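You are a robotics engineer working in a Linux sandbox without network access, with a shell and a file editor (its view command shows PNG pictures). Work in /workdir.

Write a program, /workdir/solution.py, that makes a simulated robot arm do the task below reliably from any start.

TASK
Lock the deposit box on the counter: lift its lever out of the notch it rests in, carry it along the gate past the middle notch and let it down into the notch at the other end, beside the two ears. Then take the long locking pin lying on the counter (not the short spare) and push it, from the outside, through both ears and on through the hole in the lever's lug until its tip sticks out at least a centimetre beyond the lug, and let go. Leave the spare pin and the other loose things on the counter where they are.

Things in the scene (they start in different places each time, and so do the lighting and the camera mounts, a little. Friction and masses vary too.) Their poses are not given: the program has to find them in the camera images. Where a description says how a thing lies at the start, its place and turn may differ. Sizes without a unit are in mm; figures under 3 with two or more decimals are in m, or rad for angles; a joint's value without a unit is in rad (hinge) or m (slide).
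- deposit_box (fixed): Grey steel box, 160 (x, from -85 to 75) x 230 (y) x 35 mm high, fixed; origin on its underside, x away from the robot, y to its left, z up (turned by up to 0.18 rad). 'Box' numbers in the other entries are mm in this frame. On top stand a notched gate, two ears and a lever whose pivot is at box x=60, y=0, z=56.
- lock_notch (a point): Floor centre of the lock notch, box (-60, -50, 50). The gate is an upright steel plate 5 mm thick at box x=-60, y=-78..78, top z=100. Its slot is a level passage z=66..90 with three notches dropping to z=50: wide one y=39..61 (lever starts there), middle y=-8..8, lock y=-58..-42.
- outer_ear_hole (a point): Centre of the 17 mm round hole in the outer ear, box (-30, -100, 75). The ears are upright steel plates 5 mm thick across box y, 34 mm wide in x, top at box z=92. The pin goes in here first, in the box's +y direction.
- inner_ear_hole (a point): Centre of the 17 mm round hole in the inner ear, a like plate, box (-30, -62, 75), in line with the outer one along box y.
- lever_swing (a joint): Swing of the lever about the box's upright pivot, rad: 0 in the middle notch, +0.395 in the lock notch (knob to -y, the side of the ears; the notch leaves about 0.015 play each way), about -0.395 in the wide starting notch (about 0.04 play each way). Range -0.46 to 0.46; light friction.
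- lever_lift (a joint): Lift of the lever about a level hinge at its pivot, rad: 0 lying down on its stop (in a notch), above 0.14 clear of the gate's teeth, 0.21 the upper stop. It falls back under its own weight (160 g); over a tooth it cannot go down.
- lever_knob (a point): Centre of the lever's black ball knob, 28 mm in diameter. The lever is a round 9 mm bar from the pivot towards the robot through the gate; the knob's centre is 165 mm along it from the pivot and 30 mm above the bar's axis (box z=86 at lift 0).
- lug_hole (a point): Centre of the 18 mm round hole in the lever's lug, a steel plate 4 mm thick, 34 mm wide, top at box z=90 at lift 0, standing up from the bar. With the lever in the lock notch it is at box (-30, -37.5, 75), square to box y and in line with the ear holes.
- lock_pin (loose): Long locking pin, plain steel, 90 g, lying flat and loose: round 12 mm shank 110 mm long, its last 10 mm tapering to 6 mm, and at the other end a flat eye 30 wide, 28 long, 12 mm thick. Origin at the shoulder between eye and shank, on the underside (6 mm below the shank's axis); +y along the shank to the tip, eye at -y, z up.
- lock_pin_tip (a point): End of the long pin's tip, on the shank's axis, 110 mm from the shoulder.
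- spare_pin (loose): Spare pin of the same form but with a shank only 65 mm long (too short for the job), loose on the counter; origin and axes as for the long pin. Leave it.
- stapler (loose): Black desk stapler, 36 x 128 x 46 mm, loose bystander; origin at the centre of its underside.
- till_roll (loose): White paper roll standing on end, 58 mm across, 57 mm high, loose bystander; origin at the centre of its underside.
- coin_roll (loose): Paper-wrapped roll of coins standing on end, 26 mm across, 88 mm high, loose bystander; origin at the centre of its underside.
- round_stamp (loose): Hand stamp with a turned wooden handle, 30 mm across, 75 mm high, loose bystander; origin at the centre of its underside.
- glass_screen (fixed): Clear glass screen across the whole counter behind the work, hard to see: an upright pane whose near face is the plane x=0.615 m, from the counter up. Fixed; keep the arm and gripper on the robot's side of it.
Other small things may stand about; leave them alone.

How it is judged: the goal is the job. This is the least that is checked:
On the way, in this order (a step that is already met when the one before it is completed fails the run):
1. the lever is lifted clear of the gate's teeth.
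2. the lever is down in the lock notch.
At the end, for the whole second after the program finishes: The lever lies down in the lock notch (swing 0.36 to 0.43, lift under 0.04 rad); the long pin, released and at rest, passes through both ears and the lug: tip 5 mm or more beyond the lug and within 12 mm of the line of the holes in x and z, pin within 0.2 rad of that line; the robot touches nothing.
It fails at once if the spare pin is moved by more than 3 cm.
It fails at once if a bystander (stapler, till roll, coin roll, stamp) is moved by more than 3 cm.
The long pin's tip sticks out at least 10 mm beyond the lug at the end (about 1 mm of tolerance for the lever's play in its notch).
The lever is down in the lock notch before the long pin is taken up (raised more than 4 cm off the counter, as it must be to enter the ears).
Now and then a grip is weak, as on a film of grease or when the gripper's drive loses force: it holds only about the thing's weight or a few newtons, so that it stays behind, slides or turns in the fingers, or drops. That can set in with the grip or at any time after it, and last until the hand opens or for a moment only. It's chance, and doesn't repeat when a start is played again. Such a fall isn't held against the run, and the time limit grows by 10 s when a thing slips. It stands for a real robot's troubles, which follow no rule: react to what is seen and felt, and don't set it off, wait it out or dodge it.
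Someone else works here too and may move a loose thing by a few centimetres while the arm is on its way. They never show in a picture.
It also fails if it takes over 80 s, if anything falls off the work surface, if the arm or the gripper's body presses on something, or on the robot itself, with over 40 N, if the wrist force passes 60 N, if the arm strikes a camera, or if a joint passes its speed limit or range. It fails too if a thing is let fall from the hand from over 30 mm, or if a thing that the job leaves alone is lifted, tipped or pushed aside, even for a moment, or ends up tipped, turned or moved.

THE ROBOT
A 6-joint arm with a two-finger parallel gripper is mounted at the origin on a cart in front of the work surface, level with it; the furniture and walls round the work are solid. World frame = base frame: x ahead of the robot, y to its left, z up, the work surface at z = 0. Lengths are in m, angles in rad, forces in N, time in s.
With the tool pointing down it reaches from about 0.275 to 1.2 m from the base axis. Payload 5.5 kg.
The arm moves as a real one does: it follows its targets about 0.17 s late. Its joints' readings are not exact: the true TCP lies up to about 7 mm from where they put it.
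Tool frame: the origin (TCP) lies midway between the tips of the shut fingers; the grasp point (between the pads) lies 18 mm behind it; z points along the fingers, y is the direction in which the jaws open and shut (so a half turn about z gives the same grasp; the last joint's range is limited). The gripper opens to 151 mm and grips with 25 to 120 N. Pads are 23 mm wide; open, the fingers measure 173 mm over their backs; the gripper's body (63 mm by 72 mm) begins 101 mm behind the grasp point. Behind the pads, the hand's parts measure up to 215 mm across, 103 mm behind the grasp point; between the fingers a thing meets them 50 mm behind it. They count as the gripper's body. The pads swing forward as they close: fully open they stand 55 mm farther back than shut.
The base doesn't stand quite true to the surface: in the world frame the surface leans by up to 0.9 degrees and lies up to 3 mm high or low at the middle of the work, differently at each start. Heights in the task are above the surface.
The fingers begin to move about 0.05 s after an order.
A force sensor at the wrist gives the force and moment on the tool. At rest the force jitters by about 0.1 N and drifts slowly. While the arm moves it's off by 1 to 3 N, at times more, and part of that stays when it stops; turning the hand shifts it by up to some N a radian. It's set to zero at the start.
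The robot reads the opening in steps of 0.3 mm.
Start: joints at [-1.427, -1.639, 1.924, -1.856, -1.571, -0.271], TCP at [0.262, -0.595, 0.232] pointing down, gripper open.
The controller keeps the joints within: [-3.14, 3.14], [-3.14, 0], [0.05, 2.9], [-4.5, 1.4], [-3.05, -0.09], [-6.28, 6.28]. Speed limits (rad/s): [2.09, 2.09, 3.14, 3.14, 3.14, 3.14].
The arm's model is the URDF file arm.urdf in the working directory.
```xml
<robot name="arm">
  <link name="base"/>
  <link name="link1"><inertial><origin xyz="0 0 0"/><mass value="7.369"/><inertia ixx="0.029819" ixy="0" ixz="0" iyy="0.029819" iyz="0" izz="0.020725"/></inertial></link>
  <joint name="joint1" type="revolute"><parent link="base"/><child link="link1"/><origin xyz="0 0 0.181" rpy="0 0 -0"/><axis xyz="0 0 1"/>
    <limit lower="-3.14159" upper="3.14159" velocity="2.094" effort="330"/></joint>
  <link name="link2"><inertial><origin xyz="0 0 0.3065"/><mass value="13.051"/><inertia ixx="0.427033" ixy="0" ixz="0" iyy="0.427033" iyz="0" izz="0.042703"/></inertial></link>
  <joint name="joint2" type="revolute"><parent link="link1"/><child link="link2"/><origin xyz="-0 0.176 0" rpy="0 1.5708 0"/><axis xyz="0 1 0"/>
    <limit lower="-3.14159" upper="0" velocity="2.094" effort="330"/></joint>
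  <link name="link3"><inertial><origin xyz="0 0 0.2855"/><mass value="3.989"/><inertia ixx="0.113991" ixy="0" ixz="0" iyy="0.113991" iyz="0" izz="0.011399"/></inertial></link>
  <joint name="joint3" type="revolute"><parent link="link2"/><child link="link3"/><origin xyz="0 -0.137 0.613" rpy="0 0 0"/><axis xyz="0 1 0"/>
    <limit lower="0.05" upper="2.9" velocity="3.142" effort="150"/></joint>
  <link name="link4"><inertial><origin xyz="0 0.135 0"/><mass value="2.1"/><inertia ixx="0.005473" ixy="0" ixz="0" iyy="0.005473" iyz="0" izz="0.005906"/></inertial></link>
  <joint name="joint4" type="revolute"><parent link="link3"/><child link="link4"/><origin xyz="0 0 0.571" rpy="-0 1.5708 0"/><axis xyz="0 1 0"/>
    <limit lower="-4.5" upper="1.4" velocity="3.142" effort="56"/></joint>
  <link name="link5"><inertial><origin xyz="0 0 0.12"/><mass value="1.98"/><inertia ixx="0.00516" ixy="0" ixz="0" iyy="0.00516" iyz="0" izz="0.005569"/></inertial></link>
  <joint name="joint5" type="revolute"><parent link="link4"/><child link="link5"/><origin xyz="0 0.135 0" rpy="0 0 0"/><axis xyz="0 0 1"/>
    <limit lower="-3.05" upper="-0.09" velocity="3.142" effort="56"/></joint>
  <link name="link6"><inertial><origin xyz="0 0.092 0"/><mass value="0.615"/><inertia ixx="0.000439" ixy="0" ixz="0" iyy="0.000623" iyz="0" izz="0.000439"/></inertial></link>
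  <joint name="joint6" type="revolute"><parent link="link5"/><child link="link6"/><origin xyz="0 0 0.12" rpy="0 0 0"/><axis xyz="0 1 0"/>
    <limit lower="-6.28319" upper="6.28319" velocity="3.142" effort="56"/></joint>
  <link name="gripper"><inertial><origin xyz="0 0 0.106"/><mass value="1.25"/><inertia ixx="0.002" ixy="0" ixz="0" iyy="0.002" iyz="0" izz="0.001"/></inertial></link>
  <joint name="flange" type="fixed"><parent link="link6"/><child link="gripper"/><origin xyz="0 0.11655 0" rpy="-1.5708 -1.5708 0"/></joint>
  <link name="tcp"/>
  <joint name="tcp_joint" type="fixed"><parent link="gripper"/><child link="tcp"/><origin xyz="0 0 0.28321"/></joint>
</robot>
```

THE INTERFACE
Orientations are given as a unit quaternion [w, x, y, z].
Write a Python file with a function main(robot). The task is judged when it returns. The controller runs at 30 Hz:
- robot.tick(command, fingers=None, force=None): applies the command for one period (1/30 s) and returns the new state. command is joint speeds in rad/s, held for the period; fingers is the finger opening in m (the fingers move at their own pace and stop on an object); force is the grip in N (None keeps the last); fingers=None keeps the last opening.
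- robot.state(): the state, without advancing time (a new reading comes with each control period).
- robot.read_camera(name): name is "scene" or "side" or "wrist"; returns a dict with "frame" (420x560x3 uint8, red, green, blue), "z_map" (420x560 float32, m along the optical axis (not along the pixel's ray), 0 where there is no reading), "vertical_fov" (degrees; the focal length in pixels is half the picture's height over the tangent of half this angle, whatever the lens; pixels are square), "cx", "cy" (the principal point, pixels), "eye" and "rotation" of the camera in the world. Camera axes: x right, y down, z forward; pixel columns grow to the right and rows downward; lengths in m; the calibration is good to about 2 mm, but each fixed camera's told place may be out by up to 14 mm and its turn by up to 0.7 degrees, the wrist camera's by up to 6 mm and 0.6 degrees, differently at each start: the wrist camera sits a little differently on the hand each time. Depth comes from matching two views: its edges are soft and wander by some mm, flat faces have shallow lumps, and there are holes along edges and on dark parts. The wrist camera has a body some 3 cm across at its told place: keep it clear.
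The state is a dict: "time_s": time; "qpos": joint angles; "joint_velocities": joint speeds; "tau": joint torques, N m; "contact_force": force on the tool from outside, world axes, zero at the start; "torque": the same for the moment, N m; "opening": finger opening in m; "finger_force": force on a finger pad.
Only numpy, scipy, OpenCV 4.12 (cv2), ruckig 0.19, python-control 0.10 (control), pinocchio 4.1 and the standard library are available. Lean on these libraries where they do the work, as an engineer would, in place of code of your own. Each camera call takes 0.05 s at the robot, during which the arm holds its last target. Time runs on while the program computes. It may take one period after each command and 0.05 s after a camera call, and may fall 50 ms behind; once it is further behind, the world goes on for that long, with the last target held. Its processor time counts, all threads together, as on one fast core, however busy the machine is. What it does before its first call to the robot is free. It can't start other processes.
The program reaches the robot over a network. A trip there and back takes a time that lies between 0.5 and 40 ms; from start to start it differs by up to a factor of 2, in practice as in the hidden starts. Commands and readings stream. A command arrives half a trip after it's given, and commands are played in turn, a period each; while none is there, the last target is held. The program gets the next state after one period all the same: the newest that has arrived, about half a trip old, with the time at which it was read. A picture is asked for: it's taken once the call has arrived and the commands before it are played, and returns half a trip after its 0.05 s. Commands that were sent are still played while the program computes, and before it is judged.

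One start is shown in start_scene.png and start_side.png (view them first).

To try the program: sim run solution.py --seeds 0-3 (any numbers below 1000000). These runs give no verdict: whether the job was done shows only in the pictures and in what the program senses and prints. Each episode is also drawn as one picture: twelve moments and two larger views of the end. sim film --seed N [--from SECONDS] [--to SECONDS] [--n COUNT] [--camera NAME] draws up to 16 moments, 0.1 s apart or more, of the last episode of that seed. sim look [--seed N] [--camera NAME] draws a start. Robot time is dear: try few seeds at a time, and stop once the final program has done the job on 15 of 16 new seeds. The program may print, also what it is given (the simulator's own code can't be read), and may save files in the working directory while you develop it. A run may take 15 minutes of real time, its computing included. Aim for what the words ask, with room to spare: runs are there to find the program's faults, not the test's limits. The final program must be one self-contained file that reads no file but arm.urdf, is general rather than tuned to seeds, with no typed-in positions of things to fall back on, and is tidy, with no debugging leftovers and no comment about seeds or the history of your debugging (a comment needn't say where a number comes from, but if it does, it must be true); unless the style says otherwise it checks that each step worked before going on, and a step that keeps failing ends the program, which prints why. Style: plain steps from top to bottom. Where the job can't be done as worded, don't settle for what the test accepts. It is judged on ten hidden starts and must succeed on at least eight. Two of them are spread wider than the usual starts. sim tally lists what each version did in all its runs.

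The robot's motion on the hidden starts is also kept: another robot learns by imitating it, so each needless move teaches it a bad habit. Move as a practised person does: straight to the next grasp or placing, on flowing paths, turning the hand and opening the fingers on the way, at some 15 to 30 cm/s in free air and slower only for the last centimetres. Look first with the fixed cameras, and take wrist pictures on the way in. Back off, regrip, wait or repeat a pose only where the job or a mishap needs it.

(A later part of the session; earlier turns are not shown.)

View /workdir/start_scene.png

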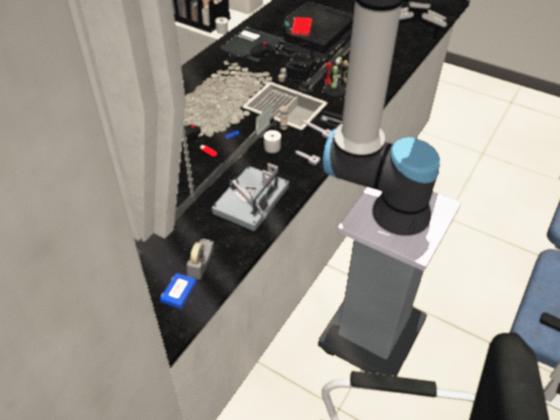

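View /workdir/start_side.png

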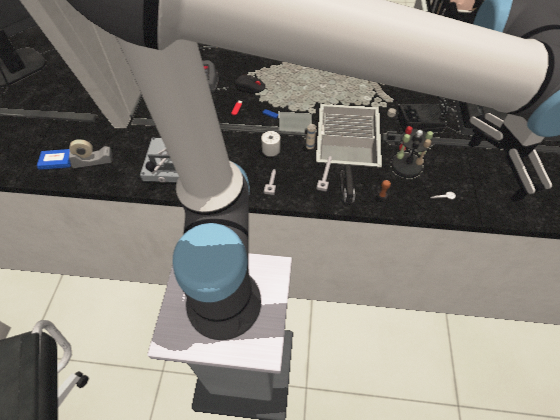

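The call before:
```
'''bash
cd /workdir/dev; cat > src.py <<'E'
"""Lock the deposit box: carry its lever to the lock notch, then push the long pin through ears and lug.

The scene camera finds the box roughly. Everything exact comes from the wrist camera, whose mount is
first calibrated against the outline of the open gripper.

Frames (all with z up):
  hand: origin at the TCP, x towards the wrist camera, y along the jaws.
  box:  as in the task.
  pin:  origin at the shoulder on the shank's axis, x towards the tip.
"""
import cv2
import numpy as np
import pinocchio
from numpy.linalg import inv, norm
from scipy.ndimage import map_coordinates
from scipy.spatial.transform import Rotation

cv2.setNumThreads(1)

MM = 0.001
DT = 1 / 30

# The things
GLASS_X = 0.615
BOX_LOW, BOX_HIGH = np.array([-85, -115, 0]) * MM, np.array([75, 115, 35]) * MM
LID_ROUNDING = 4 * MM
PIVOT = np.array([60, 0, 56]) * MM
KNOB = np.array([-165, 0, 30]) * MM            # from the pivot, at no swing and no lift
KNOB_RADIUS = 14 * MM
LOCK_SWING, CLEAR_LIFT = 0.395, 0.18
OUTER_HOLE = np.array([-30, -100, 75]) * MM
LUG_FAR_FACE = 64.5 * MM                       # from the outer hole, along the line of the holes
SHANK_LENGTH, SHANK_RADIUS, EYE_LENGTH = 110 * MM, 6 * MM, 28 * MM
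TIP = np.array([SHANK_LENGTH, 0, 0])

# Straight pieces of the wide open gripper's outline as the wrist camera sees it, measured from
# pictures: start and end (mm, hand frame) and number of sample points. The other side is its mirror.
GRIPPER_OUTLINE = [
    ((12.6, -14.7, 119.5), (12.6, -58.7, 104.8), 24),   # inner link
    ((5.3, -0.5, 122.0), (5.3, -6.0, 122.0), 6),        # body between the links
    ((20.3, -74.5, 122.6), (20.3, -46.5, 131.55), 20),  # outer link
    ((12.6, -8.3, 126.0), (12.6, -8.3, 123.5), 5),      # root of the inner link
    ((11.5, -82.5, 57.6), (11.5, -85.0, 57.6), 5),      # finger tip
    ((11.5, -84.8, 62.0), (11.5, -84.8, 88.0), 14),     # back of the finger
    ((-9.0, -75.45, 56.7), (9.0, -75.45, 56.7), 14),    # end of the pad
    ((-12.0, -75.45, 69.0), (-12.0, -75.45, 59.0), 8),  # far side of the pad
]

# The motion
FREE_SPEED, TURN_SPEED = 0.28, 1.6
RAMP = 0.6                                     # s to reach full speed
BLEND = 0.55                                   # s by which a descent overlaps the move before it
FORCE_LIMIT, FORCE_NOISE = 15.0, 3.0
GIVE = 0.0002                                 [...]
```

```text
seed 5: ran (19.21 s)
  peaks (forces smoothed over 0.04 s; joint_speed as a share of its limit): {'wrist_N': 14.4, 'joint_speed': 0.35}
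  printed:
    1.66 spot 3.93
    3.34 box 478.1 95.2 80.2 85.4 -0.3 -0.3 1.0044 98
    4.16 box 478.6 95.6 81.7 85.4 -0.4 -0.4 80
    4.16 lever -0.416 0.0 15.6
    5.93 lever -0.404 0.145 17.2
    7.38 lever 0.32 0.17 16.4
    8.49 box 478.1 94.1 80.9 85.4 -0.4 -0.3 71
    8.49 lever 0.384 -0.005 14.3
    10.57 spot 3.89
    10.57 pin 372.4 -236.3 6.6 41.2 -0.1 0.0 64
    11.43 spot 3.93
    11.43 pin 372.5 -235.7 6.3 41.2 -0.0 0.1 62
    12.90 match 0.87
    12.90 held 12.6 -0.0 5.3 -0.0 0.2 0.0
    14.24 match 0.84
    14.24 held 12.7 -0.0 5.3 -0.0 0.3 -0.0
    15.22 match 0.9
    15.22 held 12.5 -0.0 5.0 0.0 -0.0 0.0
    15.22 box 478.3 94.1 79.1 85.4 -0.5 -0.4 2
    17.90 match 0.74
    17.90 end -5.6 -0.2 -3.4 1.3 0.2 -0.0 0.0399345624847116
    17.90 lever 0.396 -0.01 16.8
    17.90 Locked: the pin's tip stands 40 mm beyond the lug.
    17.90 r_1799221165227801519
seed 6: ran (19.47 s, 0.05 s of it while the program computed)
  peaks (forces smoothed over 0.04 s; joint_speed as a share of its limit): {'wrist_N': 14.62, 'joint_speed': 0.35}
  printed:
    1.68 spot 3.92
    3.33 box 432.7 86.9 83.3 87.3 0.3 0.2 1.0027 103
    4.14 box 433.5 87.5 84.1 87.2 0.2 0.1 82
    4.14 lever -0.372 0.005 16.8
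    5.92 lever -0.376 0.14 17.2
    7.31 lever 0.316 0.165 17.2
    8.43 box 433.0 86.3 83.6 87.3 0.3 0.2 73
    8.43 lever 0.392 0.0 15.5
    10.62 spot 3.93
    10.62 pin 397.3 -272.6 13.9 7.0 0.7 -0.4 64
    11.47 spot 3.78
    11.47 pin 397.4 -272.1 13.5 7.0 0.7 -0.4 62
    12.95 match 0.92
    12.95 held 12.6 0.0 5.0 0.1 0.1 0.0
    14.40 match 0.85
    14.40 held 12.8 0.1 5.2 0.1 0.0 0.0
    15.38 match 0.84
    15.38 held 12.7 0.1 5.1 0.0 0.1 0.0
    15.38 box 433.2 85.3 81.7 87.2 0.3 0.2 38
    18.10 match 0.76
    18.15 end -11.8 -1.9 -2.8 -0.4 0.5 0.0 0.03370776982847372
    18.15 lever 0.392 -0.005 18.2
    18.15 Locked: the pin's tip stands 34 mm beyond the lug.
    18.15 r_1799221162284632004
seed 7: ran (19.55 s)
  peaks (forces smoothed over 0.04 s; joint_speed as a share of its limit): {'wrist_N': 15.17, 'joint_speed': 0.34}
  printed:
    1.70 spot 3.88
    3.42 box 471.0 108.3 82.6 84.2 -0.5 -0.6 1.0029 88
    4.24 box 471.2 109.0 83.6 84.2 -0.5 -0.6 81
    4.24 lever -0.412 -0.01 16.2
    6.03 lever -0.404 0.145 15.7
    7.47 lever 0.336 0.17 17.9
    8.59 box 470.6 107.6 83.0 84.1 -0.5 -0.7 74
    8.59 lever 0.388 0.0 16.5
    10.81 spot 3.92
    10.81 pin 407.7 -260.2 8.3 11.6 -0.4 -0.0 60
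    11.66 spot 3.72
    11.66 pin 407.8 -259.6 8.1 11.7 -0.4 -0.1 57
    13.15 match 0.88
    13.15 held 12.6 0.0 5.4 0.1 0.2 0.0
    14.57 match 0.87
    14.57 held 12.7 0.0 5.5 0.1 0.4 -0.0
    15.55 match 0.91
    15.55 held 12.5 0.0 5.1 0.1 0.1 0.0
    15.55 box 470.8 106.5 81.5 84.1 -0.5 -0.6 40
    18.23 match 0.73
    18.23 end -11.8 -0.9 -3.3 0.6 0.2 0.0 0.03374221285765901
    18.23 lever 0.384 -0.01 17.9
    18.23 Locked: the pin's tip stands 34 mm beyond the lug.
    18.23 r_1799221165709871144
seed 8: ran (20.22 s, 0.08 s of it while the program computed)
  peaks (forces smoothed over 0.04 s; joint_speed as a share of its limit): {'wrist_N': 13.66, 'joint_speed': 0.5}; upsets: ['lock_pin was moved 16 mm at 9.8 s']
  printed:
    1.69 spot 3.74
    3.41 box 455.8 139.8 78.4 95.8 0.4 -0.1 1.0098 84
    4.22 box 456.6 139.3 79.9 95.8 0.3 -0.1 81
    4.22 lever -0.36 0.0 16.4
    6.01 lever -0.364 0.14 16.6
    7.38 lever 0.344 0.17 16.3
    8.49 box 456.1 137.7 79.3 95.7 0.4 -0.1 75
    8.49 lever 0.388 0.0 15.6
    10.38 spot 3.93
    10.38 pin 483.1 -46.4 9.7 -73.2 -0.5 -0.1 62
    11.22 spot 3.92
    11.22 pin 483.3 -45.5 9.7 -72.9 -0.5 -0.2 62
    12.71 match 0.91
    12.71 held 11.9 -0.0 5.4 0.0 0.1 0.0
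    13.88 match 0.94
    13.88 held 11.9 0.0 5.4 -0.0 -0.0 0.0
    15.16 match 0.93
    15.16 held 11.9 0.1 5.4 0.1 0.5 0.0
    16.14 match 0.9
    16.14 held 11.9 0.1 5.3 0.1 0.1 0.0
    16.14 box 456.8 137.0 77.8 95.8 0.3 0.0 40
    18.82 match 0.72
    18.82 end -11.9 -0.3 -3.4 0.2 0.1 0.0 0.033629402703897374
    18.82 lever 0.388 -0.01 17.9
    18.82 Locked: the pin's tip stands 34 mm beyond the lug.
    18.82 r_1799221171305091856
seed 9: ran (20.0 s, 0.07 s of it while the program computed)
  peaks (forces smoothed over 0.04 s; joint_speed as a share of its limit): {'wrist_N': 14.03, 'joint_speed': 0.37}; upsets: ['lock_pin was moved 22 mm at 10.3 s']
  printed:
    1.69 spot 3.89
    3.44 box 465.0 124.5 77.7 95.6 0.8 0.3 1.0078 86
    4.26 box 465.7 123.4 78.9 95.6 0.7 0.3 80
    4.26 lever -0.376 0.005 16.4
    6.04 lever -0.36 0.14 17.1
    7.42 lever 0.328 0.165 16.4
    8.54 box 465.2 121.7 78.3 95.5 0.6 0.3 72
    8.54 lever 0.38 0.0 15.2
    10.72 spot 3.23
    10.72 pin 417.1 -270.6 11.2 -19.4 0.2 -1.1 54
    11.57 spot 3.9
    11.57 pin 417.9 -268.9 10.9 -19.1 0.2 -1.1 53
    13.05 match 0.91
    13.05 held 12.1 -0.0 5.1 0.0 -0.3 0.0
    13.93 match 0.89
    13.93 held 12.2 0.0 5.3 0.1 -0.1 -0.0
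    14.95 match 0.9
    14.95 held 12.3 0.0 5.3 0.1 0.0 0.0
    15.93 match 0.88
    15.93 held 12.2 0.0 5.3 0.1 0.1 0.0
    15.93 box 465.5 121.5 76.8 95.5 0.6 0.3 34
    18.62 match 0.78
    18.62 end -11.0 0.1 -3.1 -1.7 0.3 0.0 0.03456388814191973
    18.62 lever 0.396 -0.01 19.0
    18.62 Locked: the pin's tip stands 35 mm beyond the lug.
    18.62 r_1799221197851200483
seed 10: ran (25.17 s, 0.12 s of it while the program computed)
  peaks (forces smoothed over 0.04 s; joint_speed as a share of its limit): {'wrist_N': 14.63, 'joint_speed': 0.62}
  printed:
    1.69 spot 2.19
    3.38 box 437.0 99.4 83.0 82.6 0.2 0.1 1.0024 103
    4.19 box 437.5 100.1 83.5 82.6 -0.1 0.2 81
    4.19 lever -0.396 0.0 16.6
    5.97 lever -0.388 0.15 17.4
    7.39 lever 0.328 0.175 18.7
    8.51 box 436.7 98.7 82.9 82.6 -0.0 0.2 78
    8.51 lever 0.4 0.0 15.6
    10.38 spot 0.0
    10.58 Pin: the pin is not where it was
    10.69 match 0.3
    10.74 spot 3.92
    10.74 end -94.5 -71.2 -70.8 -133.7 -0.2 -0.3 0.16203073037081894
    12.95 spot 3.92
    12.95 pin 495.4 -2.2 12.4 -52.0 -0.0 -0.3 65
    13.79 spot 3.93
    13.79 pin 495.4 -1.5 12.4 -51.9 -0.0 -0.2 65
    15.19 Pin: the grip slipped
    15.27 match 0.82
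    15.27 held 11.5 -0.1 -1.2 -0.0 0.4 -0.0
    15.47 match 0.87
    15.47 held 11.8 -0.1 -0.8 -0.0 0.0 -0.0
    16.48 match 0.3
    16.48 spot 3.92
    16.48 end -93.5 -71.0 -70.1 -133.7 -0.1 -0.2 0.161237314936653
    16.56 spot 3.93
    16.56 pin 494.6 -1.9 12.6 -51.8 0.0 -0.2 62
    18.03 match 0.84
    18.03 held 12.0 -0.0 4.7 0.0 -0.0 -0.0
    19.04 match 0.83
    19.04 held 12.2 0.0 5.1 0.0 0.5 0.0
    20.12 match 0.81
    20.12 held 11.9 0.1 4.7 0.1 -0.2 -0.0
    21.11 match 0.81
    21.11 held 12.0 0.1 4.7 0.0 0.2 0.0
    21.11 box 436.5 97.5 81.4 82.6 -0.1 0.1 41
    23.79 match 0.77
    23.79 end -12.4 0.5 -2.7 -1.7 0.5 0.0 0.03316010688700112
    23.79 lever 0.392 -0.005 18.4
    23.79 Locked: the pin's tip stands 33 mm beyond the lug.
    23.79 r_1799221202766113229
seed 5 drawn, picture: /workdir/pics/film_48_5.png
seed 6 drawn, picture: /workdir/pics/film_48_6.png
seed 7 drawn, picture: /workdir/pics/film_48_7.png
seed 8 drawn, picture: /workdir/pics/film_48_8.png
seed 9 drawn, picture: /workdir/pics/film_48_9.png
seed 10 drawn, picture: /workdir/pics/film_48_10.png
6 run
```

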